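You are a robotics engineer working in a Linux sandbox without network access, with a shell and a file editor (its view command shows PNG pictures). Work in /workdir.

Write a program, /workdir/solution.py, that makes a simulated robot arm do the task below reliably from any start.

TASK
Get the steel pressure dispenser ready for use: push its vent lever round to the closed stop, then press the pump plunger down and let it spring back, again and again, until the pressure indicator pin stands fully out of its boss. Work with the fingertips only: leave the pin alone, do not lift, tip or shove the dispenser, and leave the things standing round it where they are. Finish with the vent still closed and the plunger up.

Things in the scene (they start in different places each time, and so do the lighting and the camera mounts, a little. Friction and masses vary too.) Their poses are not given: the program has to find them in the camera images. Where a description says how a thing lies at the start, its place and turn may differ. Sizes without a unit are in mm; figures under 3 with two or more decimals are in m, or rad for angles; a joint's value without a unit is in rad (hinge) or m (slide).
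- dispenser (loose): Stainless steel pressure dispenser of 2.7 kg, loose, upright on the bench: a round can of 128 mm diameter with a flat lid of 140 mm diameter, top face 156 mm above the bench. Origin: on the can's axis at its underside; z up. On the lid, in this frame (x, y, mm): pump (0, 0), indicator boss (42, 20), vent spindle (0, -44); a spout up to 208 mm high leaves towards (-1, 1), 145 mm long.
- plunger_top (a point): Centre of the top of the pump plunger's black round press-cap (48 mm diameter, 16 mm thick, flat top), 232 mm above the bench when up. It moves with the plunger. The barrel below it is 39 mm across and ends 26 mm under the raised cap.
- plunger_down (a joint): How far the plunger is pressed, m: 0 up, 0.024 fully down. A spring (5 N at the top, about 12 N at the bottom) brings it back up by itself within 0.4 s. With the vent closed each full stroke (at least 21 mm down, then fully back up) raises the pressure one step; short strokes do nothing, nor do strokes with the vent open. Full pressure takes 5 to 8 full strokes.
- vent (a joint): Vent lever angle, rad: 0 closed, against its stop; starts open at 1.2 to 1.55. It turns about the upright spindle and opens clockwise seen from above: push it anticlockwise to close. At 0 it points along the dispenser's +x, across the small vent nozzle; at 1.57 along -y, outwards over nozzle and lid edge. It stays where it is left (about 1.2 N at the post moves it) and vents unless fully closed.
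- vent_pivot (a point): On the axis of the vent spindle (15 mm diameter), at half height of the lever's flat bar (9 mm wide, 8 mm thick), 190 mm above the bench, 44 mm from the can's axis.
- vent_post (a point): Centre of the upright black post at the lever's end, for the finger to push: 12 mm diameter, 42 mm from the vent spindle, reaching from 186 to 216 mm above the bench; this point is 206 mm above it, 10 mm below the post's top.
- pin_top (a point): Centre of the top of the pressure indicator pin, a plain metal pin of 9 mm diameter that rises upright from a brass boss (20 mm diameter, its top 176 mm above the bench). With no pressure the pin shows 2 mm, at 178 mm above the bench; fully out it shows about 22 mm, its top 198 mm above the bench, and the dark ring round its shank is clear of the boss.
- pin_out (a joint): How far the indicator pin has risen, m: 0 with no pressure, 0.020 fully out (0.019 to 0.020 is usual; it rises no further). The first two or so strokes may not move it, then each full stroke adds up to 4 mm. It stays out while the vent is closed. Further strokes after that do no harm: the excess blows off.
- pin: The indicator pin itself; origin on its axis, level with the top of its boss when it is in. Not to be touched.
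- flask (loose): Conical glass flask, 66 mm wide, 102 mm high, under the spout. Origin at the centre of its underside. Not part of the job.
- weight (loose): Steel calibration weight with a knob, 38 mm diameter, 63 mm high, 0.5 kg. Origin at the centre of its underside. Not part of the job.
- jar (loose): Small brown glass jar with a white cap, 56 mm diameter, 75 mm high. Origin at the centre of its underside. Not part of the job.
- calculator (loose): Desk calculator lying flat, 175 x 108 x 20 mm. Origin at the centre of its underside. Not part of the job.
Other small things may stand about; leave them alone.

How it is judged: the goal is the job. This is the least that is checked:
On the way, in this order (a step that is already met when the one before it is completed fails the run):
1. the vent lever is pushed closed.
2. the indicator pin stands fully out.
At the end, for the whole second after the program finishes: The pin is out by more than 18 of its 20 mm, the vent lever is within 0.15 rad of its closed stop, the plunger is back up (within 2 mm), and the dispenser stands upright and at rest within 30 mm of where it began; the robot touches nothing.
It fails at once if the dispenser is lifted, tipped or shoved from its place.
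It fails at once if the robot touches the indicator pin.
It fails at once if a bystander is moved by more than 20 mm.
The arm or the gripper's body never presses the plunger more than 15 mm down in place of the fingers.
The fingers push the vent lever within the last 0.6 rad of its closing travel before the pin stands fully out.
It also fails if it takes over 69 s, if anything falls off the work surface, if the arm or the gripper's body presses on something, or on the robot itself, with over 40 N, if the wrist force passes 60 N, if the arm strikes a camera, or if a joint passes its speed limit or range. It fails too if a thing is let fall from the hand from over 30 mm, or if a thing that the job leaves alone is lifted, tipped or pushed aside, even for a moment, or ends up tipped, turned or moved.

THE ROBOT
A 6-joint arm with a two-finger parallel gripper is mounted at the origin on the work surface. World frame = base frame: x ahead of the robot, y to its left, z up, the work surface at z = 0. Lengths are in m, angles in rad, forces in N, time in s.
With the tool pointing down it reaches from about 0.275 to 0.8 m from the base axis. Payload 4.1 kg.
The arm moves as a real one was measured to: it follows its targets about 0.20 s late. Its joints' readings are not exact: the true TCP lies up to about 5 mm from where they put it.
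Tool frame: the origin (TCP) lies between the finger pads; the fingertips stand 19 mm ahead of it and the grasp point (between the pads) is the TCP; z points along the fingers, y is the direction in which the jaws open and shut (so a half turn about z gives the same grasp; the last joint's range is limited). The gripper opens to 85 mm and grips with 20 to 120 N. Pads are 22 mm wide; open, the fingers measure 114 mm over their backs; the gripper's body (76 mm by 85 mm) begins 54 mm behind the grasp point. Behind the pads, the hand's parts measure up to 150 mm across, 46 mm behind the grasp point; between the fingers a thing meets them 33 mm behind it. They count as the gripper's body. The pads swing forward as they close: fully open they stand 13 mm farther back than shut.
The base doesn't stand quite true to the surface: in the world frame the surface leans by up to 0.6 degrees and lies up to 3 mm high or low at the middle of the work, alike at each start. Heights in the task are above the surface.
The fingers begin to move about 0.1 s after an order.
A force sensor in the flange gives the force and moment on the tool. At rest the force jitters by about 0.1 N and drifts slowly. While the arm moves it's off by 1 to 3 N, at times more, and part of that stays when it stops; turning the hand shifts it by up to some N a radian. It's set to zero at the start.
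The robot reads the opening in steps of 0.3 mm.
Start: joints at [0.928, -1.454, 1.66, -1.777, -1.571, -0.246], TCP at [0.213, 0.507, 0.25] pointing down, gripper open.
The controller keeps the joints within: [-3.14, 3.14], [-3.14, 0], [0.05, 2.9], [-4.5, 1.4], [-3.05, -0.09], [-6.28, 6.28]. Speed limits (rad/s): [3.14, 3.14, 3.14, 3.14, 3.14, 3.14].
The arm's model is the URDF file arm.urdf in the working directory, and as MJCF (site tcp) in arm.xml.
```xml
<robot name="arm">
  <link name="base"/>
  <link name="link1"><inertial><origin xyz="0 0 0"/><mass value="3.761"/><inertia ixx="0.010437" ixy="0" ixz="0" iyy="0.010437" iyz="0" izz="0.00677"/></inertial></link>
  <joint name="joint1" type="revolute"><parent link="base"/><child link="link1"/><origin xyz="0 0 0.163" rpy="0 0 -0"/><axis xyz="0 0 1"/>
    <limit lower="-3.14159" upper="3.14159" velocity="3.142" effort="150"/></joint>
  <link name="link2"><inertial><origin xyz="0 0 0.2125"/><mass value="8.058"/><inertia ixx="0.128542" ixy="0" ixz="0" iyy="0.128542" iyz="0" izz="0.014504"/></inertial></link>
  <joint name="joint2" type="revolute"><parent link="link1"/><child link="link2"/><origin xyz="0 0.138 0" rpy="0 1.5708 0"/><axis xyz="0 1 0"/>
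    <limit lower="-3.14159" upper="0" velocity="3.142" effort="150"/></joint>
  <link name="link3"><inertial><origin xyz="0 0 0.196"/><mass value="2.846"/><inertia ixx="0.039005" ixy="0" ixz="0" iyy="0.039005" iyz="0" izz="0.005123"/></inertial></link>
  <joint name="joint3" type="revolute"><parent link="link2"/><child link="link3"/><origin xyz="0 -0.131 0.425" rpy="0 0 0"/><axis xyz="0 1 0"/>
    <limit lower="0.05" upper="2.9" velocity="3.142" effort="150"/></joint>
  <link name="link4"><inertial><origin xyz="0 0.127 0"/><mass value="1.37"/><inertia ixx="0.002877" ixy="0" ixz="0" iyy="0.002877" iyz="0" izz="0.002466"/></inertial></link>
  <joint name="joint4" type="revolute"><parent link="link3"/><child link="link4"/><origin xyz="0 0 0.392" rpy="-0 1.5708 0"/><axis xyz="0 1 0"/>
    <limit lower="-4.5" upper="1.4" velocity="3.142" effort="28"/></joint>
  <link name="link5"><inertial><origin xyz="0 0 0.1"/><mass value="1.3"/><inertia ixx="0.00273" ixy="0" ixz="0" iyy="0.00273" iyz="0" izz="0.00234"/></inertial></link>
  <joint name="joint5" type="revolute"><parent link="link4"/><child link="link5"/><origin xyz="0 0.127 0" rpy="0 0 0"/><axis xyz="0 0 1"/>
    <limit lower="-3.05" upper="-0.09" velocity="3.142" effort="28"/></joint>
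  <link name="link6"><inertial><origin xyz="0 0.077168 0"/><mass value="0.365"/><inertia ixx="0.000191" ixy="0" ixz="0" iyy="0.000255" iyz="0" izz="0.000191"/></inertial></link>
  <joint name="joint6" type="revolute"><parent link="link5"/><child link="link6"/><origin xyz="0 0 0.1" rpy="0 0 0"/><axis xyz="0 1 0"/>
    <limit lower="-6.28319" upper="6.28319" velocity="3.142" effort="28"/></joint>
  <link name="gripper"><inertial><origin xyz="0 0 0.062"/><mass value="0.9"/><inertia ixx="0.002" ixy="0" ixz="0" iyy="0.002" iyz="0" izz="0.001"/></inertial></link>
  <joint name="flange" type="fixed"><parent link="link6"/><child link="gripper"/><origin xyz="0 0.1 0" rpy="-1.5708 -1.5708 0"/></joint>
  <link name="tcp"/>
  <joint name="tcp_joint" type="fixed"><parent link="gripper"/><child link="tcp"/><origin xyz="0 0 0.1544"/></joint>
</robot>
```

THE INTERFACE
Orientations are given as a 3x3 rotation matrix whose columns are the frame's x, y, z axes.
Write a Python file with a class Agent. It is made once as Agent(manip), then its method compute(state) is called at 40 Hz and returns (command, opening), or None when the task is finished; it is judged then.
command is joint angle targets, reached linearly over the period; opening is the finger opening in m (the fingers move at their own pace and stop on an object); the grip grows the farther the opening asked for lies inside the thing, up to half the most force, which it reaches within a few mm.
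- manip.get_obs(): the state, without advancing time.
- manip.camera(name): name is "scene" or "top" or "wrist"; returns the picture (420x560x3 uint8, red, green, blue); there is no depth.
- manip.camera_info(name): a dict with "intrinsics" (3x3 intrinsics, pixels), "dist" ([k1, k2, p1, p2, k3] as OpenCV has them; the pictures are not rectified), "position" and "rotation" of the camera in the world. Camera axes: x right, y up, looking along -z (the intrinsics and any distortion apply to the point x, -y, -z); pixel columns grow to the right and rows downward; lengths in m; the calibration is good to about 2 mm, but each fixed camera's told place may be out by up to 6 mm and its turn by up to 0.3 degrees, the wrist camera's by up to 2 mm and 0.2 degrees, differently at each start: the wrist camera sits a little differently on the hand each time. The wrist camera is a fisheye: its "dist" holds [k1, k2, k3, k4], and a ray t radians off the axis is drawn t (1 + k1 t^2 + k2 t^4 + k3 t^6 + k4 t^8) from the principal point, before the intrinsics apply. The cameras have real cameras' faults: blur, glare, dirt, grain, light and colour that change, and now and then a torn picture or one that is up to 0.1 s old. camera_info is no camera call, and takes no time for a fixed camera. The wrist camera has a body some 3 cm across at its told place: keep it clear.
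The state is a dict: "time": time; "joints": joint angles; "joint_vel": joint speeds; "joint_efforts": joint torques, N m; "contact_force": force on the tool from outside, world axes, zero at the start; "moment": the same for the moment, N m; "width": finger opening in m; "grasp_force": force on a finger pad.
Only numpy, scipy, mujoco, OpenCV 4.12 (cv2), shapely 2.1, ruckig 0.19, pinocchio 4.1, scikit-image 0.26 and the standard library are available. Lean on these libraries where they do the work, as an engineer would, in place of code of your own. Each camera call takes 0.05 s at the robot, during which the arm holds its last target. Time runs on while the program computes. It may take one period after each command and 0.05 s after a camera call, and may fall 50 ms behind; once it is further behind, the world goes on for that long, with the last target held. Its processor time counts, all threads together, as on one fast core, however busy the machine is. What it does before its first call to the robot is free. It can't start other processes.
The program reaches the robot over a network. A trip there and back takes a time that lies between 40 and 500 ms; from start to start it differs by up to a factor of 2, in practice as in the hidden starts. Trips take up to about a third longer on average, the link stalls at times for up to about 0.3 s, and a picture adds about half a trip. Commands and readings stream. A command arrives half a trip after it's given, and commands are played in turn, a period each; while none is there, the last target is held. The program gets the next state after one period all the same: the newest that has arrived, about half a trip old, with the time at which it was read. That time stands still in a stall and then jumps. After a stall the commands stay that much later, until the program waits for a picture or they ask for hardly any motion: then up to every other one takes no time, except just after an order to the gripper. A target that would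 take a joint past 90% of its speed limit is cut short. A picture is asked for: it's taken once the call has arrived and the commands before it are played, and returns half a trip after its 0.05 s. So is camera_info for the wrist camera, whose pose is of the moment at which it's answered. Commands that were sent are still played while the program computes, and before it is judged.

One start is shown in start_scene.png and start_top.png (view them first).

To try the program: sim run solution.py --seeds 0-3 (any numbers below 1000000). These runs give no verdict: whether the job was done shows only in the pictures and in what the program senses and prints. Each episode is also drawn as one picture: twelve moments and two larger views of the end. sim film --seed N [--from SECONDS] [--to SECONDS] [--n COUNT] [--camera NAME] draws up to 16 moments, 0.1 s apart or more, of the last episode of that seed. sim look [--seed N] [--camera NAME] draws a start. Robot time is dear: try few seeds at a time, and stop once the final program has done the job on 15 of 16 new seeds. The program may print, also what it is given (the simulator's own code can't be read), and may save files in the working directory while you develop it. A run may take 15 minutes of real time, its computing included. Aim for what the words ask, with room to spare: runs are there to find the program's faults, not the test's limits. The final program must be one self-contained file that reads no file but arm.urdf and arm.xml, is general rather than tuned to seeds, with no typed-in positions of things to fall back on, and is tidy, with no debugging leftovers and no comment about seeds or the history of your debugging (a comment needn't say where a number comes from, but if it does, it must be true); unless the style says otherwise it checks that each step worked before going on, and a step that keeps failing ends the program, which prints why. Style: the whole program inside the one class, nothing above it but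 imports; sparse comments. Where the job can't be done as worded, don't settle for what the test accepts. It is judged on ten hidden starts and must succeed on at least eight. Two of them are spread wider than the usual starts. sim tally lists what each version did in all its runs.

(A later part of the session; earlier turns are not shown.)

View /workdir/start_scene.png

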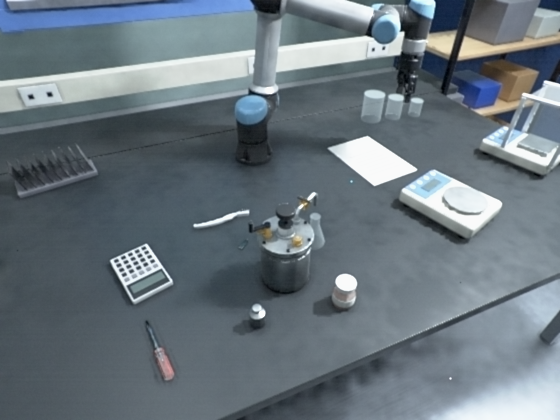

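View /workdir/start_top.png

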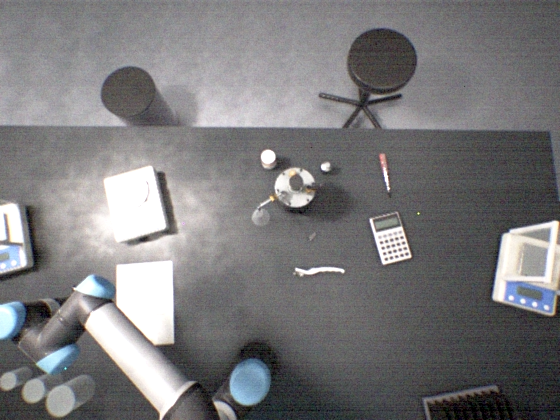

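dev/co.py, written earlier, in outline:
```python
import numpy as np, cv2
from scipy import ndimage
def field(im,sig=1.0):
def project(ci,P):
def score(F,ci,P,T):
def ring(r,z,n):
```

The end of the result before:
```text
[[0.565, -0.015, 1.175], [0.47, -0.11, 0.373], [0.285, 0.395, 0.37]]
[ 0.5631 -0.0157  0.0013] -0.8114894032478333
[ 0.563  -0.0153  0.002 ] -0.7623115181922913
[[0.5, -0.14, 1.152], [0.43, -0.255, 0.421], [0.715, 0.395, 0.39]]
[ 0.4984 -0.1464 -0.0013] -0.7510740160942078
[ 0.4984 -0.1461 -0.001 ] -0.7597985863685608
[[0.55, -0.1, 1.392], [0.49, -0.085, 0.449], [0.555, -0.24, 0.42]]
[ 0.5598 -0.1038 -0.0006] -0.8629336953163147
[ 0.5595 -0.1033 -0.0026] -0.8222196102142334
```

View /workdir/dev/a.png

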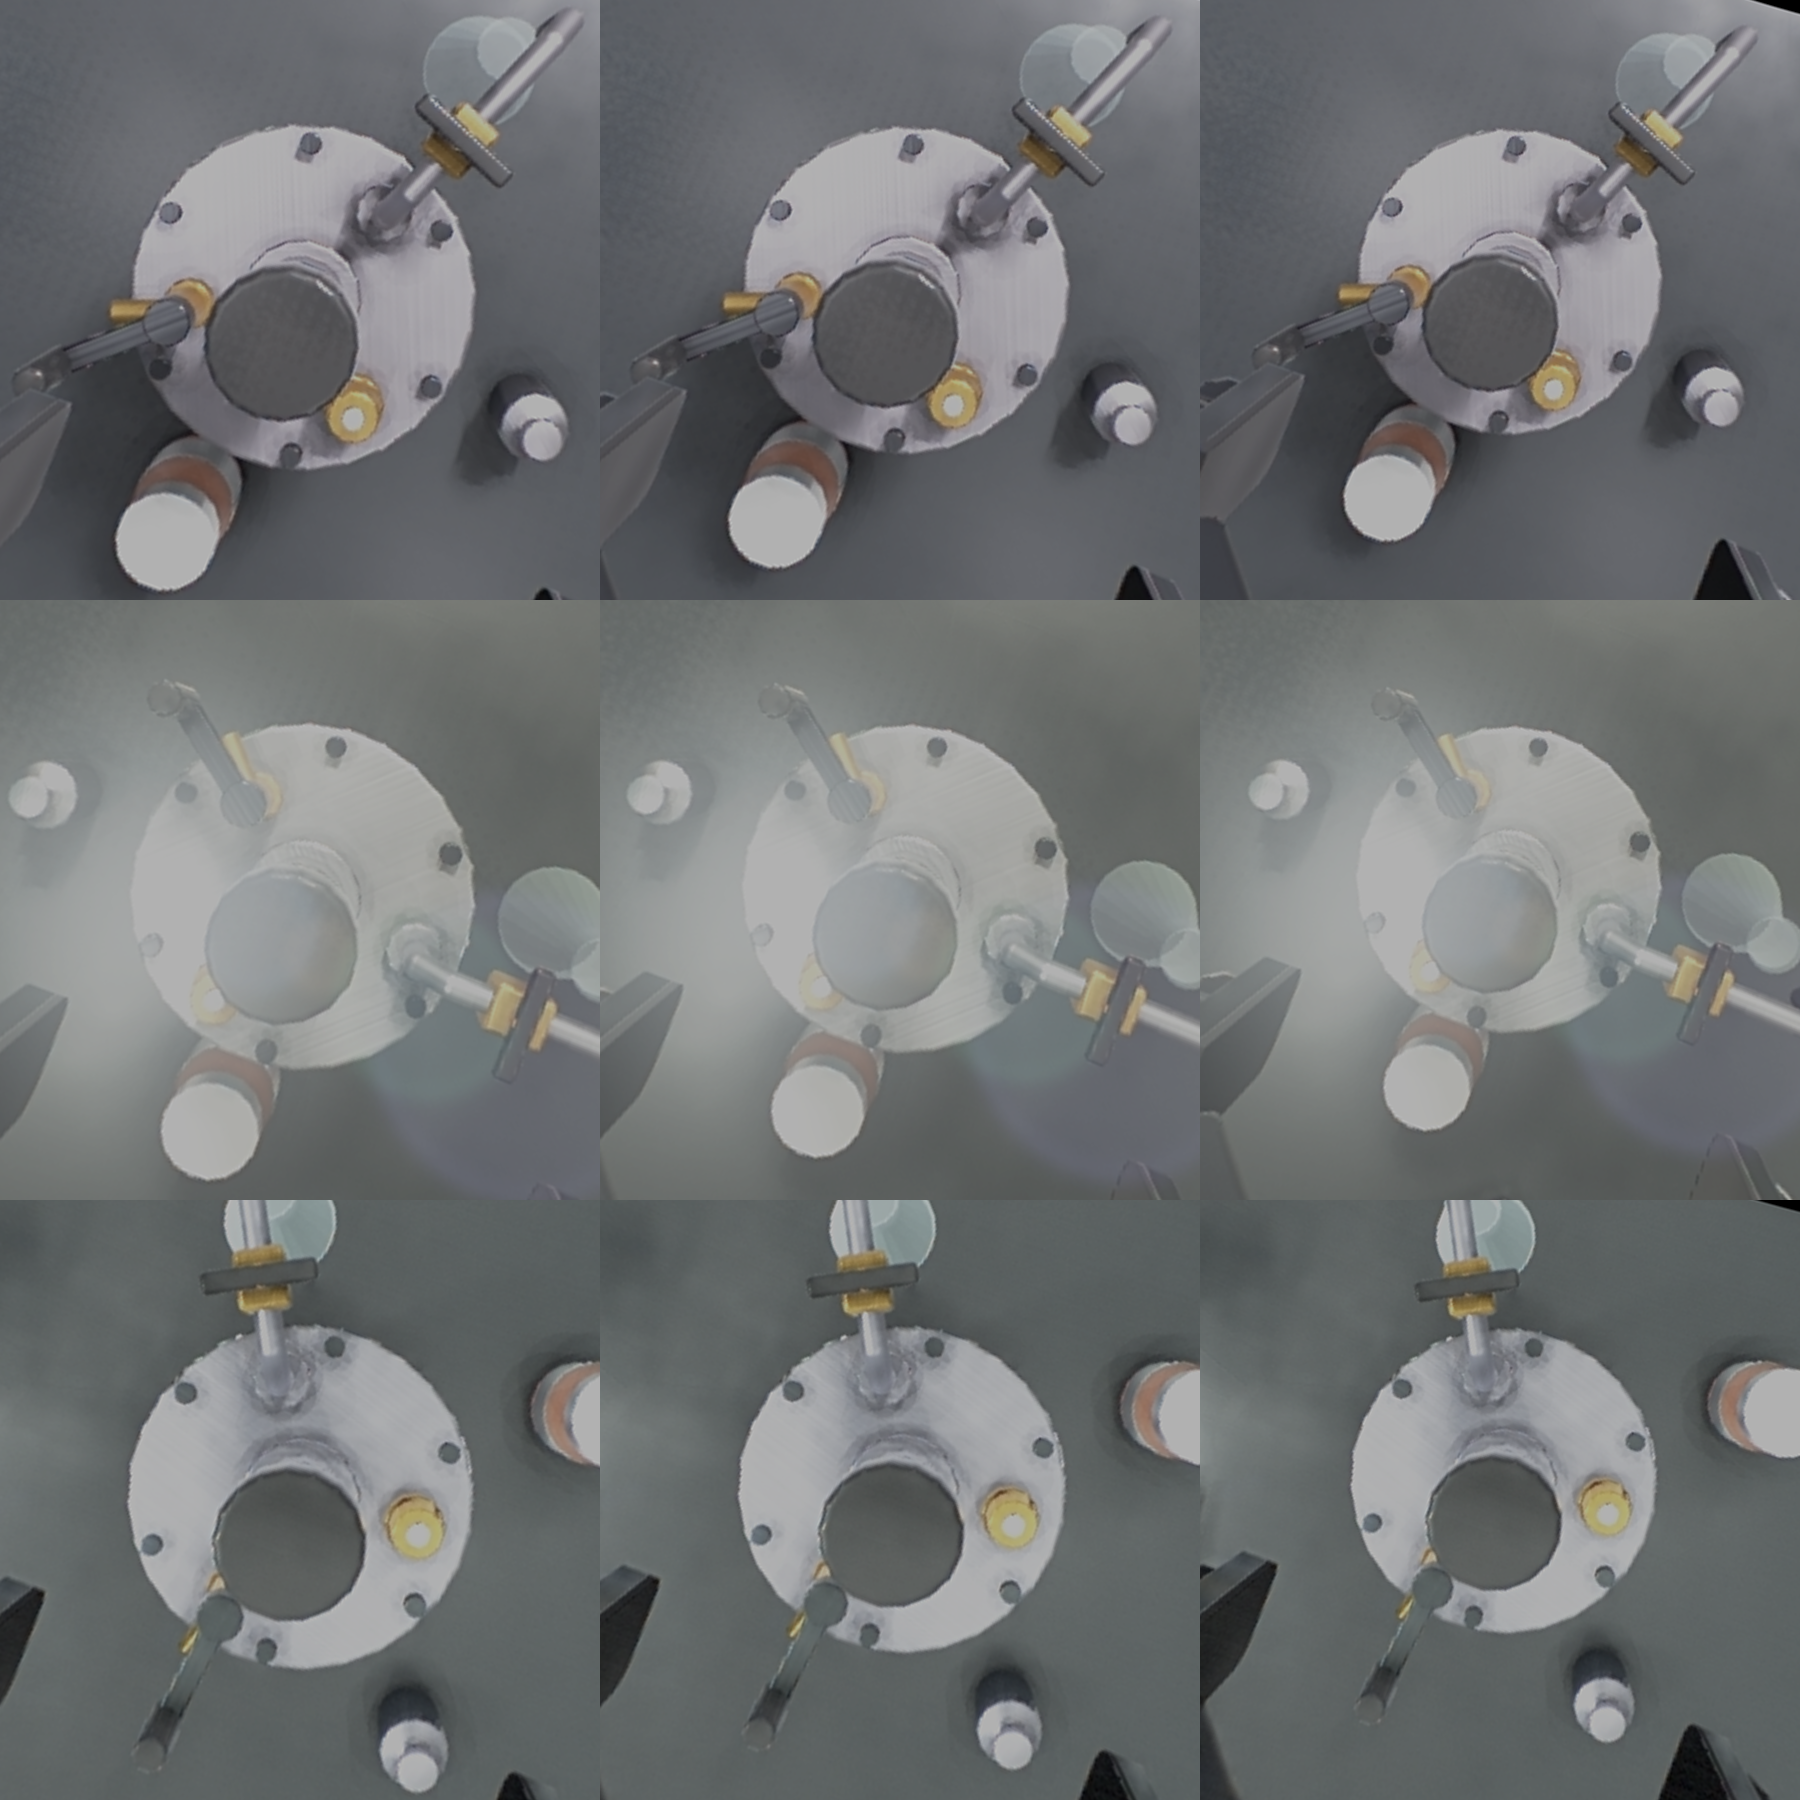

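```bash
cd /workdir; cat > dev/meas2.py <<'E'
import sys; sys.path.insert(0,'dev')
from co import *
import pickle,glob
from scipy.optimize import minimize
def rg(x,y,z,r,n):
    P,T=ring(r,z,n); return P+[x,y,0],T
def rod(a,b,r,eye,n):
    a,b=np.array(a,float),np.array(b,float); t=(b-a)/np.linalg.norm(b-a); P=np.linspace(a,b,n)
    s=np.cross(t,eye-P); s*=r/np.linalg.norm(s,axis=1)[:,None]
    return np.r_[P+s,P-s],np.tile(t,(2*n,1))
par=dict(lid=69.6,cap=23.8,capz=231,br=62.5,ba=-5,bz=160,bs=4.2,boss=10,bossz=176,hub=8.7,hubz=195,sz=187,sr=5,hr=83,hz=206,hw=4,nz=172,nr=4)
def model(p,eye):
    u=np.array([-1,1,0])/2**.5; v=np.array([1,1,0])/2**.5; Z=np.array([0,0,1.])
    parts=[rg(0,0,156,p['lid'],72),rg(0,0,p['capz'],p['cap'],36),rg(42,20,p['bossz'],p['boss'],16),rg(42,20,178,4.5,10),rg(0,-44,p['hubz'],p['hub'],16)]
    for k in range(6):
        a=np.radians(p['ba']+60*k); parts.append(rg(p['br']*np.cos(a),p['br']*np.sin(a),p['bz'],p['bs'],10))
    parts+=[rod(u*100+Z*p['sz'],u*130+Z*p['sz'],p['sr'],eye,8),rod(u*56+Z*p['sz'],u*68+Z*p['sz'],p['sr'],eye,3),rod(u*p['hr']-18*v+Z*p['hz'],u*p['hr']+18*v+Z*p['hz'],p['hw'],eye,8),rod([0,-55,p['nz']],[0,-70,p['nz']],p['nr'],eye,4)]
    return [np.vstack(z) for z in zip(*parts)]
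def Rz(a): return np.array([[np.cos(a),-np.sin(a),0],[np.sin(a),np.cos(a),0],[0,0,1]])
def pts(ci,x,p):
    R=Rz(x[3]/60); P,T=model(p,(ci['position']*1e3-x[:3])@R); return ((P@R.T+x[:3])/1e3)[None],T@R.T
def sc(F,ci,x,p): return score(F,ci,*pts(ci,x,p)).mean()
def fit(F,ci,x,p,st=1):
    return minimize(lambda d:-sc(F,ci,d,p),x,method='Nelder-Mead',options=dict(initial_simplex=x+st*np.r_[np.zeros((1,4)),np.eye(4)],xatol=.03,fatol=1e-4)).x
V=[]
for f,g in zip(sorted(glob.glob('dev/s2_*.pkl')),([563.1,-15.7,1.3],[498.4,-146.4,-1],[559.8,-103.8,-1])):
    L=pickle.load(open(f,'rb')); F=field(L[2][1],1.2)
    A=np.arange(360)*np.pi/3; s=[sc(F,L[2][2],np.r_[g,a],par) for a in A]; x=np.r_[g,A[np.argmax(s)]]
    for l in L[2:]:
        F=field(l[1],1.); 
        G=np.stack(np.meshgrid(*[np.arange(-6,6.1,1)]*3),-1).reshape(-1,3)
        P,T=pts(l[2],x,par); d=G[score(F,l[2],P+G[:,None]/1e3,T).mean(1).argmax()]
        V.append([F,l[2],fit(F,l[2],x+np.r_[d,0],par),l[1]])
for it in range(4):
    for k in par:
        w=8 if k in('sz','hr','hz','nz') and it<2 else 1.5
        c=par[k]+np.linspace(-w,w,21); par[k]=round(c[np.argmax([sum(sc(F,ci,x,{**par,k:v}) for F,ci,x,_ in V) for v in c])],2)
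    for v in V: v[2]=fit(*v[:3],par,.5)
    print({k:float(v) for k,v in par.items()})
ims=[]
for F,ci,x,im in V:
    print(x[:3].round(1),np.degrees(x[3]/60).round(2),sc(F,ci,x,par))
    o=cv2.resize(im[...,::-1],None,fx=2,fy=2,interpolation=cv2.INTER_CUBIC)
    for u in project(ci,pts(ci,x,par)[0])[0]: cv2.circle(o,tuple(np.round(u*2+.5).astype(int)),1,(0,0,255),-1)
    ims.append(o[:640,260:900])
cv2.imwrite('dev/a.png',np.vstack([np.hstack([ims[5*r+c] for c in (0,2,4)]) for r in range(3)]))
E
python dev/meas2.py
```

View /workdir/dev/a.png

```text
{'lid': 69.45, 'cap': 23.65, 'capz': 231.6, 'br': 62.5, 'ba': -5.0, 'bz': 159.7, 'bs': 4.35, 'boss': 9.4, 'bossz': 175.4, 'hub': 8.25, 'hubz': 195.0, 'sz': 187.0, 'sr': 4.4, 'hr': 85.4, 'hz': 207.6, 'hw': 3.55, 'nz': 172.0, 'nr': 3.25}
{'lid': 69.45, 'cap': 23.35, 'capz': 231.9, 'br': 62.5, 'ba': -5.0, 'bz': 159.7, 'bs': 4.35, 'boss': 9.55, 'bossz': 175.4, 'hub': 8.1, 'hubz': 195.0, 'sz': 195.0, 'sr': 3.35, 'hr': 85.4, 'hz': 207.6, 'hw': 3.55, 'nz': 172.0, 'nr': 3.1}
{'lid': 69.45, 'cap': 23.2, 'capz': 231.9, 'br': 62.5, 'ba': -5.15, 'bz': 159.85, 'bs': 4.35, 'boss': 9.55, 'bossz': 175.4, 'hub': 7.95, 'hubz': 195.0, 'sz': 195.3, 'sr': 3.2, 'hr': 85.4, 'hz': 207.6, 'hw': 3.55, 'nz': 172.3, 'nr': 3.1}
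{'lid': 69.45, 'cap': 23.2, 'capz': 231.9, 'br': 62.5, 'ba': -5.15, 'bz': 159.85, 'bs': 4.35, 'boss': 9.55, 'bossz': 175.55, 'hub': 7.95, 'hubz': 195.0, 'sz': 195.45, 'sr': 3.2, 'hr': 85.4, 'hz': 207.6, 'hw': 3.55, 'nz': 172.15, 'nr': 3.1}
[563.3 -15.7   1.3] 271.05 0.7640797
[563.6 -14.9   0.7] 270.78 0.75958055
[563.8 -13.4   5.5] 271.29 0.50965667
[562.2 -15.4   3.1] 271.46 0.5581484
[561.5 -13.5   5.1] 271.95 0.5807096
[ 498.3 -146.1   -1.5] 202.15 0.6891646
[ 498.8 -145.5   -1.1] 202.22 0.6553123
[ 501.2 -143.     1.6] 202.5 0.6741358
[ 497.3 -146.4    1. ] 202.29 0.49983197
[ 495.7 -142.3    3.6] 202.05 0.60527056
[ 559.  -103.7   -2.5] 322.73 0.77953327
[ 559.2 -102.6   -2.7] 322.72 0.77372
[ 5.608e+02 -1.018e+02 -3.000e-01] 322.14 0.5582071
[ 5.585e+02 -1.046e+02 -2.000e-01] 321.95 0.559903
[ 556.5 -101.4    2. ] 322.6 0.55367947
```

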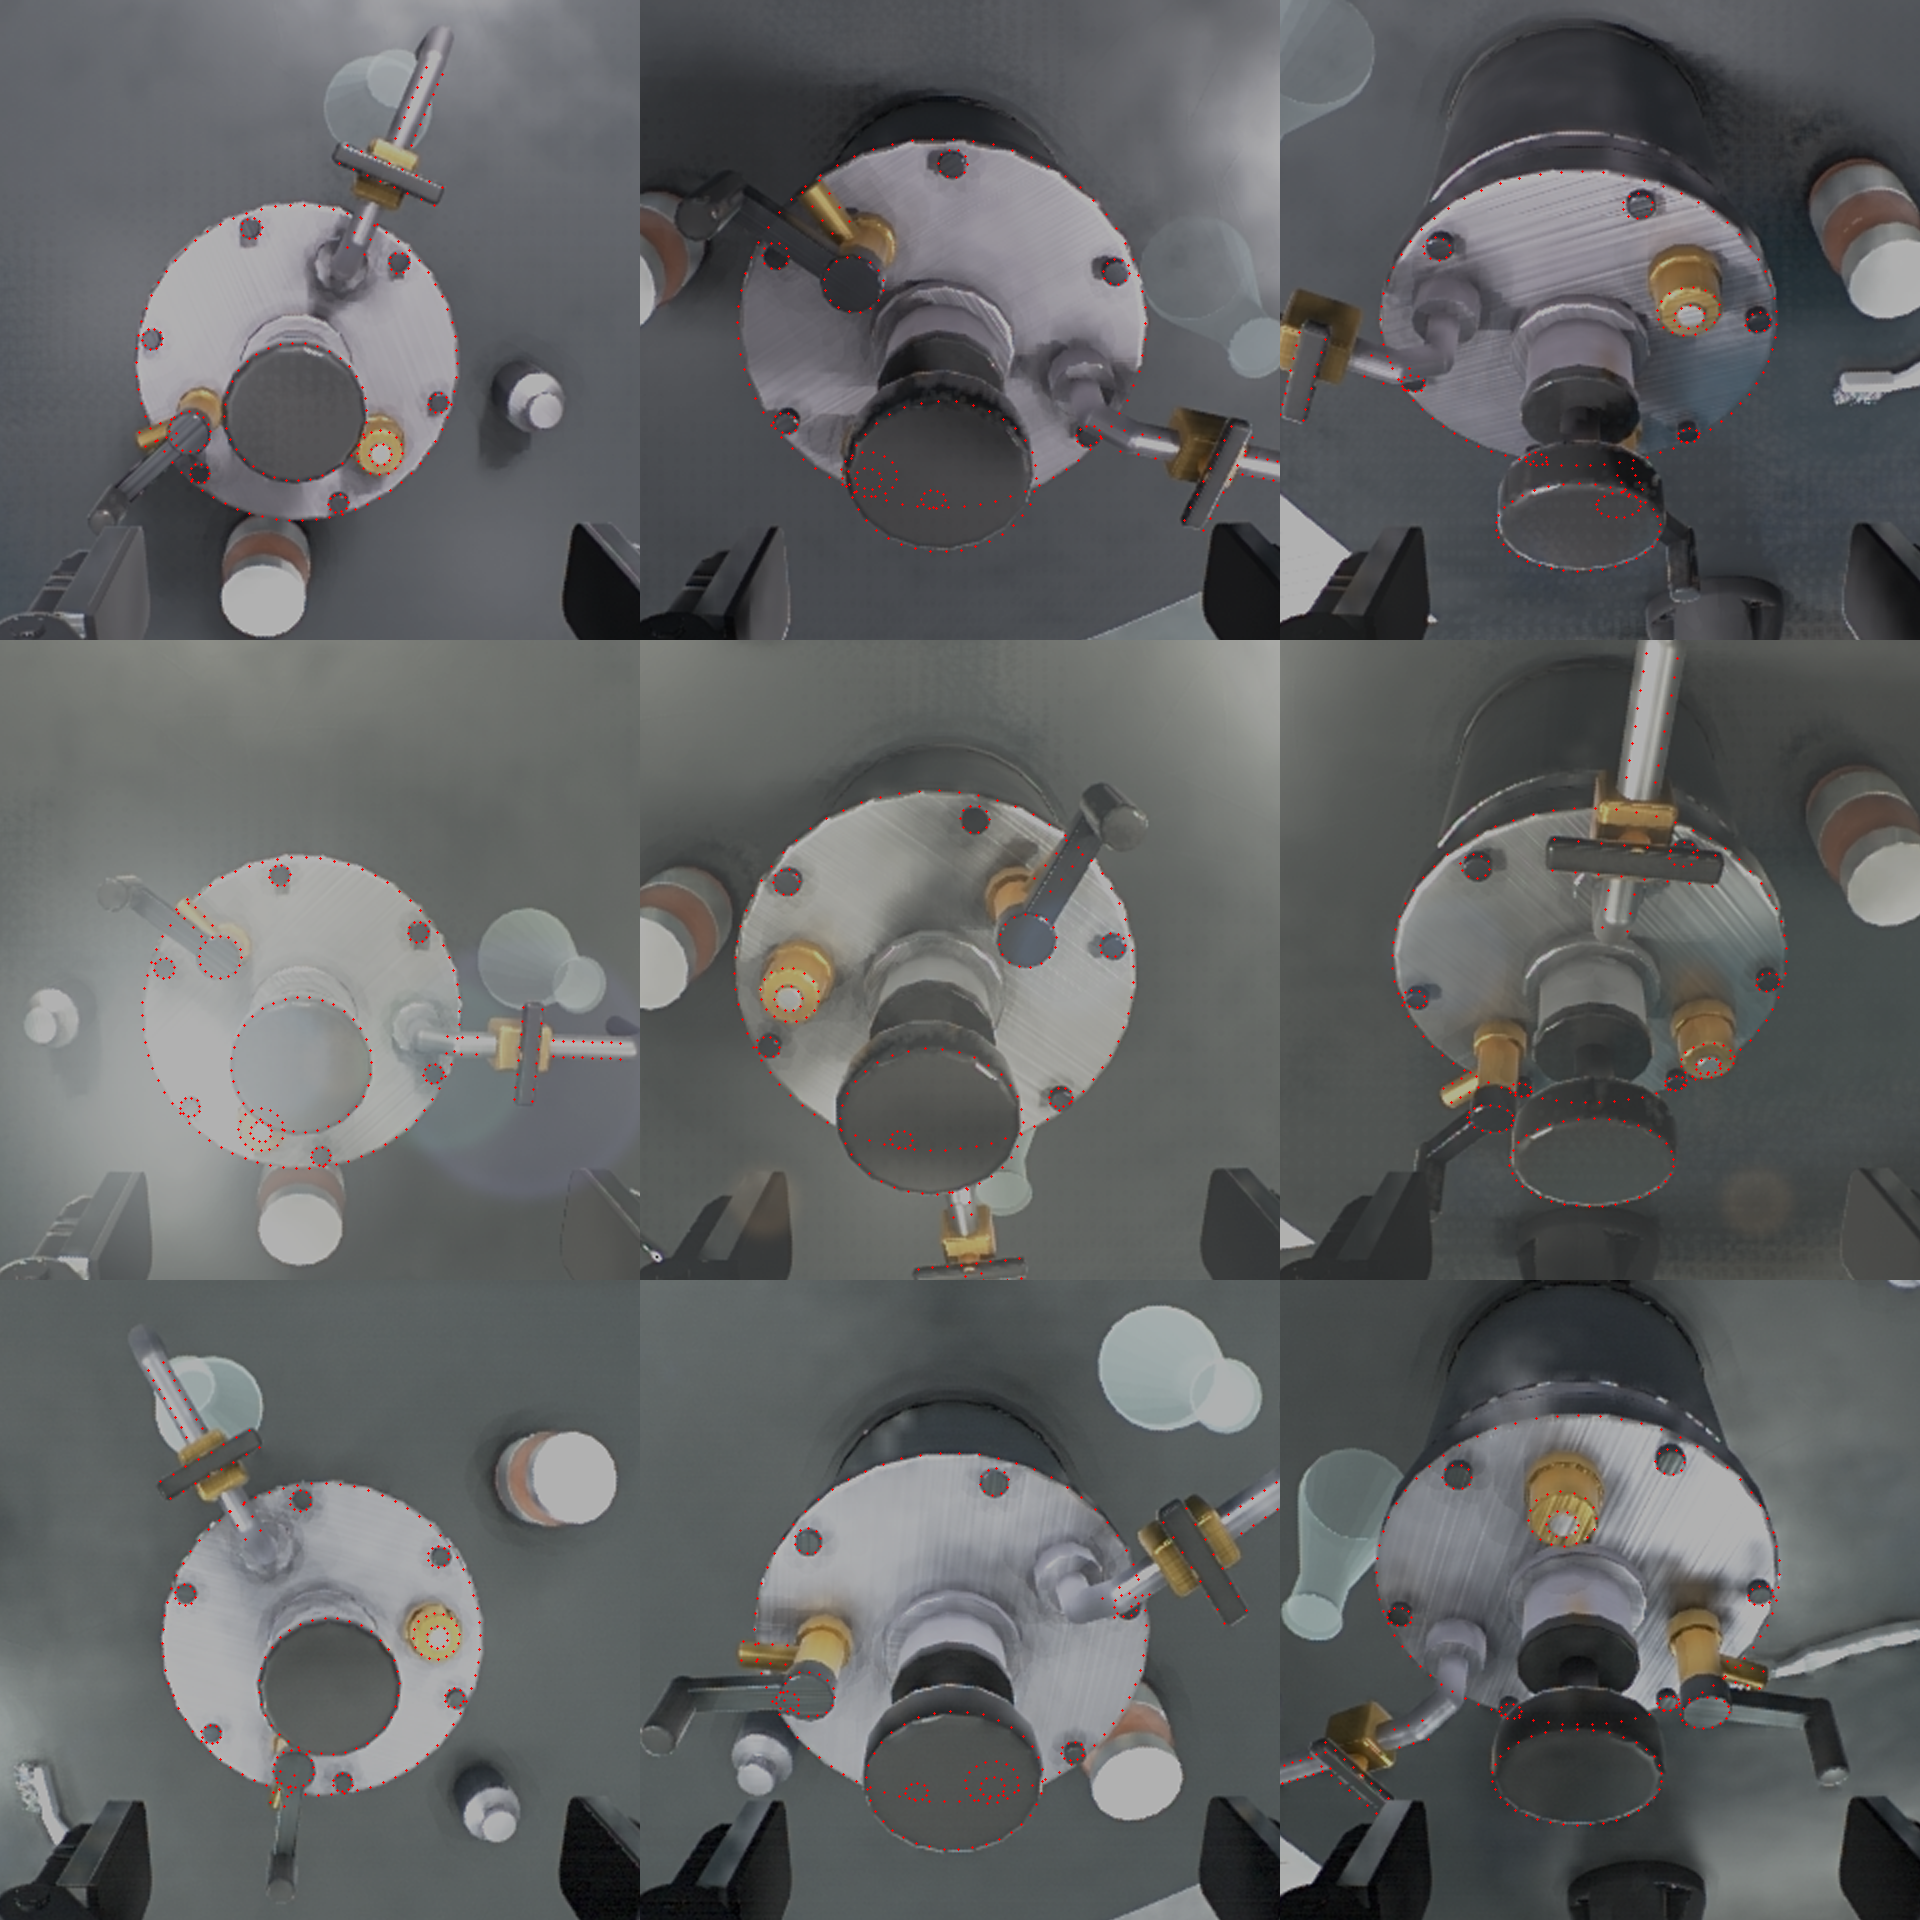

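```bash
cd /workdir; cat > solution.py <<'E'
import cv2
import mujoco
import numpy as np
from scipy import ndimage
from scipy.optimize import minimize
from scipy.spatial.transform import Rotation


class Agent:
    """Closes the dispenser's vent with the shut fingertips, then pumps until the pin is out."""

    class Failure(Exception):
        pass

    DT = 0.025
    OPEN = 0.085
    UP = np.array([0.0, 0.0, 1.0])

    # Tool frame
    TIP = 0.019
    PAD_HALF_WIDTH = 0.011

    # Dispenser frame
    PIVOT = np.array([0.0, -0.044, 0.0])
    BOSS = np.array([0.042, 0.020, 0.0])
    LEVER = 0.042
    POST_RADIUS = 0.006
    CAP_TOP = 0.232
    STROKE = 0.024
    PUSH_HEIGHT = 0.202
    CLEAR_HEIGHT = 0.262

    def __init__(self, manip):
        cv2.setNumThreads(1)
        self.manip = manip
        self.model = mujoco.MjModel.from_xml_path("arm.xml")
        self.data = mujoco.MjData(self.model)
        self.opening = self.OPEN
        self.history = []
        self.job = self.run()

    def compute(self, state):
        self.state = state
        self.history.append(state)
        try:
            next(self.job)
        except StopIteration:
            return None
        except self.Failure as why:
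            print(f"Stopped: {why}")
            return None
        return self.q.copy(), self.opening

    # ---- the job

    def run(self):
        self.q = np.array(self.state["joints"], float)
        self.tip, self.rot = self.forward(self.q)
        yield from self.find_dispenser()
        yield from self.close_vent()
        yield from self.pump(8)
        yield from self.read_pin()

    def find_dispenser(self):
        views = [self.picture(name) for name in ("top", "scene")]
        eye = self.manip.camera_info("wrist")["position"]
        self.eye = self.rot.T @ (eye - self.tip)
        heading = np.arctan2(self.rot[1, 0], self.rot[0, 0])
        for spot in self.candidates(views):
            yield from self.travel(*self.viewpoint(spot + 0.18 * self.UP, heading, 0.0, 0.29))
            yield from self.settle()
            view = self.picture("wrist")
            self.pose, quality = self.refine(view, self.search(view, spot))
            self.note('found', self.pose, quality)
            if quality > 0.35:
                return
        raise self.Failure("the dispenser was not found")

    def close_vent(self):
        self.opening = 0.0
        angle = yield from self.read_vent(0.0)
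        start = max(angle, 1.55) + 0.2
        tip, rot = self.behind_post(start)
        yield from self.travel(tip + (self.CLEAR_HEIGHT - self.PUSH_HEIGHT) * self.UP, rot)
        yield from self.move(tip, rot, 0.9)
        yield from self.settle()
        self.note('sweep')
        yield from self.follow(lambda s: self.behind_post(start + s * (0.2 - start)), 2.6)
        yield from self.settle()
        self.note('creep')
        ahead = self.rot[:, 0]
        rest = self.force()
        for angle in np.arange(0.2, -0.15, -0.003 * self.DT / self.LEVER):
            yield from self.command(self.behind_post(angle)[0], self.rot)
            if (rest - self.force(2)) @ ahead > 3.5:
                break
        self.note('stop', angle)
        yield from self.move(self.tip - 0.006 * ahead, self.rot, 0.4)
        yield from self.rise()
        angle = yield from self.read_vent(np.pi / 2)

    def read_vent(self, heading):
        target = self.world([0.01, -0.015, 0.18])
        yield from self.travel(*self.viewpoint(target, self.pose[3] + heading, -0.2, 0.235, 0.26))
        yield from self.settle()
        view = self.picture("wrist")
        self.pose, quality = self.refine(view, self.pose)
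        angles = np.arange(-0.3, 1.9, 0.01)
        scores = [self.match(view, self.pose, self.lever_outline, a) for a in angles]
        self.note('vent', self.pose, quality, angles[np.argmax(scores)], max(scores))
        return angles[np.argmax(scores)]

    def pump(self, strokes):
        rot = self.hand(self.pose[3] + np.pi / 2)
        cap = self.world([0, 0, self.CAP_TOP])
        yield from self.travel(cap + 0.012 * self.UP, rot)
        yield from self.settle()
        self.note('press')
        rest = self.force()
        yield from self.move(cap - 0.016 * self.UP, rot, 1.5)
        yield from self.settle()
        self.note('creep2')
        loaded = self.force()
        for depth in np.arange(0.016, 0.032, 0.004 * self.DT):
            yield from self.command(cap - depth * self.UP, rot)
            if (self.force(2) - loaded)[2] > 9:
                break
        bottom = cap.copy()
        bottom[2] = self.measured_tip()[2] + 0.001
        self.note('bottom', depth, bottom)
        for i in range(strokes):
            yield from self.move(bottom + 0.03 * self.UP, rot, 0.5)
            yield from self.settle()
            if i in (3, 4, 5):
                yield from self.read_pin()
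                yield from self.travel(bottom + 0.03 * self.UP, rot)
            if i == strokes - 1:
                break
            yield from self.move(bottom, rot, 0.7)
            yield from self.settle()

    def read_pin(self):
        yield from self.rise()
        outward = np.arctan2(self.pose[1], self.pose[0])
        heading = min(self.pose[3] + np.radians([-50, 100]), key=lambda h: np.cos(h - outward))
        yield from self.travel(*self.viewpoint(self.world([0.025, 0.01, 0.19]), heading, 0.55, 0.215, 0.26))
        yield from self.settle()
        view = self.picture("wrist")
        self.note('pin', *self.refine(view, self.pose))

    def note(self, *a):
        pass

    # ---- hand poses

    def world(self, point):
        return self.pose[:3] + self.turn(self.pose[3]) @ point

    @staticmethod
    def turn(angle):
        c, s = np.cos(angle), np.sin(angle)
        return np.array([[c, -s, 0], [s, c, 0], [0, 0, 1]])

    @staticmethod
    def hand(heading, tilt=0.0):
        return Rotation.from_euler("ZY", [heading, tilt]).as_matrix() * [1, -1, -1]

    def viewpoint(self, target, heading, tilt, distance, slant=0.2):
        rot = self.hand(heading, tilt)
        slant = 0.2 if slant == 0.2 else 0.04
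        sight = np.array([-np.sin(slant), 0, np.cos(slant)])
        return target - rot @ (distance * sight + self.eye), rot

    def behind_post(self, angle):
        offset = [self.LEVER, -self.POST_RADIUS - self.PAD_HALF_WIDTH, self.PUSH_HEIGHT]
        return self.world(self.PIVOT + self.turn(-angle) @ offset), self.hand(self.pose[3] + np.pi / 2 - angle)

    # ---- motion

    def forward(self, q):
        self.data.qpos[:] = q
        mujoco.mj_kinematics(self.model, self.data)
        rot = self.data.site("tcp").xmat.reshape(3, 3).copy()
        return self.data.site("tcp").xpos + self.TIP * rot[:, 2], rot

    def inverse(self, tip, rot, q):
        jac = np.zeros((6, 6))
        for _ in range(20):
            at, turned = self.forward(q)
            error = np.r_[tip - at, Rotation.from_matrix(rot @ turned.T).as_rotvec()]
            if np.abs(error).max() < 1e-6:
                return q
            mujoco.mj_comPos(self.model, self.data)
            mujoco.mj_jac(self.model, self.data, jac[:3], jac[3:], at, self.model.site("tcp").bodyid[0])
            q = q + np.linalg.solve(jac, error)
        raise self.Failure("a hand pose is out of reach")

    def command(self, tip, rot):
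        self.q = self.inverse(tip, rot, self.q)
        self.tip, self.rot = tip, rot
        yield

    def follow(self, path, duration):
        for t in np.linspace(0, 1, int(np.ceil(duration / self.DT)) + 1)[1:]:
            yield from self.command(*path((1 - np.cos(np.pi * t)) / 2))

    def move(self, tip, rot, duration):
        tip0, rot0 = self.tip, self.rot
        swing = Rotation.from_matrix(rot @ rot0.T).as_rotvec()
        yield from self.follow(
            lambda s: (tip0 + s * (tip - tip0), Rotation.from_rotvec(s * swing).as_matrix() @ rot0), duration)

    def travel(self, tip, rot):
        swing = Rotation.from_matrix(rot @ self.rot.T).magnitude()
        yield from self.move(tip, rot, 0.45 + max(np.linalg.norm(tip - self.tip) / 0.35, swing / 1.7))

    def rise(self):
        lift = self.pose[2] + self.CLEAR_HEIGHT - self.tip[2]
        if lift > 0:
            yield from self.move(self.tip + lift * self.UP, self.rot, 0.3 + lift / 0.15)

    def settle(self):
        for _ in range(80):
            if all(np.abs(s["joints"] - self.q).max() < 1e-3 for s in self.history[-5:]):
                return
            yield

    def measured_tip(self):
        return self.forward(self.state["joints"])[0]

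    def force(self, samples=4):
        return np.mean([s["contact_force"] for s in self.history[-samples:]], axis=0)

    # ---- vision

    def picture(self, name):
        return self.edges(self.manip.camera(name), self.manip.camera_info(name))

    @staticmethod
    def edges(image, info):
        """Edge directions as doubled angles, so that neither polarity nor contrast matters much."""
        smooth = cv2.GaussianBlur(image.astype(np.float32), (0, 0), 1.0)
        gx, gy = (cv2.Sobel(smooth, -1, dx, 1 - dx, scale=1 / 8) for dx in (1, 0))
        xx, yy, xy = (np.einsum("ijk,ijk->ij", a, b) for a, b in ((gx, gx), (gy, gy), (gx, gy)))
        norm = xx + yy + 6 * np.median((xx + yy)[::4, ::4]) + 3
        return dict(info, image=image, field=np.dstack([(xx - yy) / norm, 2 * xy / norm]))

    @staticmethod
    def project(view, points):
        c = (points - view["position"]).astype(np.float32) @ (view["rotation"] * [1, -1, -1]).astype(np.float32)
        x, y = c[..., 0] / c[..., 2], c[..., 1] / c[..., 2]
        r2 = x * x + y * y + 1e-12
        k, K = view["dist"].tolist(), view["intrinsics"].tolist()
        if len(k) == 4:
            t = np.arctan(np.sqrt(r2))
            scale = t * (1 + t**2 * (k[0] + t**2 * (k[1] + t**2 * (k[2] + t**2 * k[3])))) / np.sqrt(r2)
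        else:
            scale = 1 + r2 * (k[0] + r2 * (k[1] + r2 * k[4]))
        return np.stack([K[0][0] * x * scale + K[0][2], K[1][1] * y * scale + K[1][2]], -1)

    def support(self, view, points, tangents):
        """How well the picture's edges follow each of n outlines of m points, from -1 to 1."""
        pixels = self.project(view, points)
        a, b = np.moveaxis(self.project(view, points + 1e-3 * tangents) - pixels, -1, 0)
        field = cv2.remap(view["field"], pixels, None, cv2.INTER_LINEAR)
        return ((field[..., 0] * (b * b - a * a) - 2 * field[..., 1] * a * b) / (a * a + b * b + 1e-9)).mean(-1)

    @staticmethod
    def ring(centre, height, radius, count):
        a = np.arange(count) * 2 * np.pi / count
        c, s = np.cos(a), np.sin(a)
        return np.c_[centre[0] + radius * c, centre[1] + radius * s, np.full(count, height), -s, c, 0 * a]

    @staticmethod
    def rod(start, end, radius, count, eye):
        axis = np.linspace(start, end, count)
        along = (axis[-1] - axis[0]) / np.linalg.norm(axis[-1] - axis[0])
        side = np.cross(along, eye - axis[0])
        side *= radius / np.linalg.norm(side)
        return np.c_[np.r_[axis + side, axis - side], np.tile(along, (2 * count, 1))]

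    def round_outline(self, count):
        return np.r_[self.ring((0, 0), 0.156, 0.0695, 2 * count), self.ring((0, 0), self.CAP_TOP, 0.0234, count)]

    def body_outline(self, eye):
        bolts = [self.ring(0.0625 * self.turn(a)[:, 0], 0.160, 0.0043, 10) for a in np.radians(np.arange(-5, 355, 60))]
        spout = self.turn(0.75 * np.pi)
        return np.vstack([
            self.round_outline(32), *bolts,
            self.ring(self.BOSS, 0.176, 0.0096, 20),
            self.ring(self.PIVOT, 0.195, 0.008, 16),
            self.rod([0, -0.055, 0.172], [0, -0.070, 0.172], 0.0032, 4, eye),
            self.rod(spout @ [0.100, 0, 0.190], spout @ [0.130, 0, 0.190], 0.0045, 8, eye),
            self.rod(spout @ [0.0855, -0.018, 0.207], spout @ [0.0855, 0.018, 0.207], 0.0036, 8, eye)])

    def lever_outline(self, eye, angle):
        along = self.turn(-angle)[:, 0]
        post = self.PIVOT + self.LEVER * along
        bar = self.PIVOT + 0.192 * self.UP
        return np.vstack([
            self.ring(post, 0.216, self.POST_RADIUS - 0.0003, 16),
            self.rod(post + 0.196 * self.UP, post + 0.213 * self.UP, self.POST_RADIUS, 4, eye),
            self.rod(bar + 0.010 * along, bar + 0.034 * along, 0.0048, 10, eye)])

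    def place(self, view, pose, outline, *args):
        """An outline in the world, less what the press-cap hides."""
        turn = self.turn(pose[3])
        eye = (view["position"] - pose[:3]) @ turn
        points, tangents = np.hsplit(outline(eye, *args), 2)
        crossing = points + (eye - points) * ((0.224 - points[:, 2:]) / (eye[2] - points[:, 2:]))
        seen = (points[:, 2] > 0.224) | (np.hypot(crossing[:, 0], crossing[:, 1]) > 0.026)
        return pose[:3] + points[seen] @ turn.T, tangents[seen] @ turn.T

    def match(self, view, pose, outline, *args):
        points, tangents = self.place(view, pose, outline, *args)
        return self.support(view, points[None], tangents)[0] if len(points) else -1.0

    @staticmethod
    def grid(*axes):
        return np.stack(np.meshgrid(*axes, indexing="ij"), -1).reshape(-1, len(axes))

    def candidates(self, views):
        """The likeliest places for the can within the arm's reach, from the fixed cameras."""
        xs, ys = np.arange(0.2, 0.8, 0.005), np.arange(-0.5, 0.5, 0.005)
        spots = self.grid(xs, ys, [0.0])
        points, tangents = np.hsplit(self.round_outline(14), 2)
        total = 0
        for view in views:
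            score = self.support(view, spots[:, None] + points, tangents)
            sight = spots - view["position"]
            side = np.cross(sight, self.UP)
            side *= 0.064 / np.linalg.norm(side, axis=1, keepdims=True)
            walls = np.stack([spots + s * side + z * self.UP for s in (-1, 1) for z in np.linspace(0.02, 0.13, 5)], 1)
            oblique = np.linalg.norm(sight[:, :2], axis=1) > -0.6 * sight[:, 2]
            score += 0.3 * oblique * self.support(view, walls, self.UP)
            total = total + ndimage.maximum_filter(score.reshape(len(xs), len(ys)), 3)
        total = ndimage.gaussian_filter(total, 0.7).ravel()
        reach = np.linalg.norm(spots, axis=1)
        total[(reach < 0.3) | (reach > 0.78)] = -np.inf
        for _ in range(3):
            best = spots[total.argmax()]
            self.note('cand', best, total.max())
            yield best
            total[np.linalg.norm(spots - best, axis=1) < 0.05] = -np.inf

    def search(self, view, spot):
        span = np.arange(-0.03, 0.0301, 0.0015)
        spots = spot + self.grid(span, span, [-0.005, 0, 0.005])
        points, tangents = np.hsplit(self.round_outline(24), 2)
        spot = spots[self.support(view, spots[:, None] + points, tangents).argmax()]
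        poses = [np.r_[spot, yaw] for yaw in np.radians(np.arange(0, 360, 2))]
        return max(poses, key=lambda pose: self.match(view, pose, self.body_outline))

    def refine(self, view, pose):
        points, tangents = self.place(view, pose, self.body_outline)
        span = np.arange(-0.006, 0.0061, 0.0012)
        shifts = self.grid(span, span, span)
        shift = shifts[self.support(view, points + shifts[:, None], tangents).argmax()]
        unit = np.array([0.001, 0.001, 0.001, 0.015])

        def cost(step):
            turn = self.turn(step[3] * unit[3])
            moved = (points - pose[:3]) @ turn.T + pose[:3] + shift + step[:3] * unit[:3]
            return -self.support(view, moved[None], tangents @ turn.T)[0]

        fit = minimize(cost, np.zeros(4), method="Nelder-Mead",
                       options=dict(initial_simplex=np.r_[np.zeros((1, 4)), np.eye(4)], xatol=0.05, fatol=1e-3))
        return pose + np.r_[shift, 0] + fit.x * unit, -fit.fun
E
sed -i 's/self.pose\[3\] + heading, -0.2, 0.235, 0.26/self.pose[3] + heading, 0.0, 0.235, 0.26/' solution.py
cat > dev/wrap.py <<'E'

import pickle as _pk
_Base = Agent
class Agent(_Base):
    def __init__(s, manip):
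        super().__init__(manip); s.L=dict(views=[],notes=[],steps=[])
    def picture(s,name):
        v=super().picture(name); s.L['views'].append((name,s.state['time'],{k:x for k,x in v.items() if k!='field'},getattr(s,'pose',None))); return v
    def note(s,*a):
        s.L['notes'].append((s.state['time'],)+a); print(f"{s.state['time']:.2f}",*[np.round(x,4) if not isinstance(x,str) else x for x in a])
    def compute(s,st):
        r=super().compute(st)
        s.L['steps'].append((st,s.tip.copy(),s.rot.copy(),s.q.copy()))
        if r is None:
            f=f"dev/log/TAG_{int(s.L['views'][0][2]['image'].sum())}.pkl"; _pk.dump(s.L,open(f,'wb')); print(f)
        return r
E
mkdir -p dev/log; cat > dev/go.sh <<'E'
cd /workdir; (cat solution.py; sed "s/TAG/$1/" dev/wrap.py) > dev/try.py; sim run dev/try.py --seeds $2
E
python - <<'E'
import sys,pickle,glob,time,numpy as np
from solution import Agent
a=Agent(None); a.note=print
for f in sorted(glob.glob('dev/s2_*.pkl')):
    L=pickle.load(open(f,'rb')); t=time.process_time()
    V=[a.edges(l[1],l[2]) for l in L]; t1=time.process_time()
    s=list(a.candidates(V[:2])); t2=time.process_time()
    p=a.search(V[2],s[0]); t3=time.process_time(); p,q=a.refine(V[2],p); t4=time.process_time(); print(p,q)
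    for v in V[3:]:
        p2,q=a.refine(v,p); A=np.arange(-.3,1.9,.01); t5=time.process_time(); sc=[a.match(v,p2,a.lever_outline,x) for x in A]; print(p2,q,A[np.argmax(sc)],max(sc))
    print(t1-t,t2-t1,t3-t2,t4-t3,time.process_time()-t5)
E
```

```text
cand [ 0.565 -0.015  0.   ] 1.3474519
cand [ 0.42  -0.455  0.   ] 0.46435374
cand [0.29  0.395 0.   ] 0.46009523
[ 5.63257851e-01 -1.52112911e-02  1.53741666e-03  4.73689667e+00] 0.7564007639884949
[ 5.63265405e-01 -1.50985922e-02  8.62343322e-04  4.73636477e+00] 0.7501187324523926 1.2100000000000013 0.42008486
[ 5.64102781e-01 -1.40415114e-02  3.18274654e-03  4.73504492e+00] 0.6046081185340881 1.2400000000000013 0.51475245
[ 5.61949580e-01 -1.56945815e-02  2.80888257e-03  4.72964817e+00] 0.5891082882881165 1.2500000000000013 0.47531036
[ 0.56137723 -0.01343609  0.00502849  4.74844108] 0.6604503989219666 1.2000000000000013 0.35694733
0.1506610129999999 1.64854814 0.5074971330000002 0.09434373000000029 0.23499354800000027
cand [ 0.5  -0.14  0.  ] 1.3185239
cand [ 0.43  -0.255  0.   ] 0.47354186
cand [ 0.615 -0.305  0.   ] 0.45557863
[ 4.98349509e-01 -1.46309239e-01 -1.76225831e-03  3.52391389e+00] 0.705310046672821
[ 4.98471073e-01 -1.45707200e-01 -2.00513638e-04  3.52646834e+00] 0.6948149800300598 1.3900000000000015 0.5921245
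[ 5.01532319e-01 -1.43117584e-01  6.46114697e-04  3.53464114e+00] 0.7088281512260437 1.3900000000000015 0.6249669
[ 4.97728042e-01 -1.46475203e-01  6.31779493e-04  3.54136434e+00] 0.49046120047569275 1.4000000000000015 0.52222043
[ 0.49570252 -0.1424048   0.00382965  3.52888636] 0.6192567348480225 1.4100000000000015 0.34265307
0.15300546200000031 1.3634900619999994 0.45018070000000066 0.06958096400000002 0.23332099799999995
cand [ 0.55 -0.1   0.  ] 1.6400386
cand [0.56  0.455 0.   ] 0.5589244
cand [ 0.555 -0.245  0.   ] 0.5081183
[ 5.59494821e-01 -1.03528535e-01 -1.70743324e-03  5.62652960e+00] 0.7703219652175903
[ 5.59284503e-01 -1.02688024e-01 -3.04945753e-03  5.62788996e+00] 0.776482343673706 1.4000000000000015 0.45923814
[ 5.61039318e-01 -1.01704061e-01  1.13854804e-03  5.60912275e+00] 0.6538443565368652 1.3800000000000014 0.5422288
[ 5.58077689e-01 -1.04697283e-01 -2.41534109e-04  5.62462385e+00] 0.6104200482368469 1.4100000000000015 0.37109745
[ 5.57230040e-01 -1.01661993e-01  2.25183456e-03  5.63035915e+00] 0.535453736782074 1.3600000000000014 0.5290846
0.12829902000000004 1.4114541250000006 0.5366939500000001 0.094203542999999 0.125740222000001
```

```bash
cd /workdir; python - <<'E'
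s=open('solution.py').read()
s=s.replace("""        heading = np.arctan2(self.rot[1, 0], self.rot[0, 0])
        for spot in self.candidates(views):
""","""        for spot in self.candidates(views):
            heading = np.arctan2(spot[1], spot[0])
""")
open('solution.py','w').write(s)
E
bash dev/go.sh a 2
```

```text
seed 2: ran (64.24 s, 0.77 s of it while the program computed)
  peaks (forces smoothed over 0.04 s; joint_speed as a share of its limit): {'wrist_N': 30.32, 'joint_speed': 0.65}
  printed:
    0.00 cand [ 0.5  -0.14  0.  ] 1.3185
    3.76 found [ 4.9570e-01 -1.4350e-01 -1.7000e-03  3.5309e+00] 0.7695
    6.88 vent [ 4.9980e-01 -1.4060e-01 -7.0000e-04  3.5279e+00] 0.7726 1.37 0.5321
    9.34 sweep
    12.62 creep
    17.32 stop -0.1339
    19.65 vent [ 4.9650e-01 -1.4270e-01 -3.0000e-04  3.5524e+00] 0.7138 -0.01 0.4669
    21.26 press
    23.21 creep2
    24.88 bottom 0.0226 [ 0.4965 -0.1427  0.2126]
    36.73 pin [ 5.0220e-01 -1.4360e-01  1.6000e-03  3.5492e+00] 0.6422
    44.60 pin [ 5.0230e-01 -1.4350e-01  1.3000e-03  3.5474e+00] 0.6393
    52.44 pin [ 5.0230e-01 -1.4350e-01  1.6000e-03  3.5504e+00] 0.634
    62.60 pin [ 5.0220e-01 -1.4350e-01  1.7000e-03  3.5483e+00] 0.6338
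    dev/log/a_80106912.pkl
seed 2 drawn, picture: /workdir/pics/film_6_2.png
1 run
```

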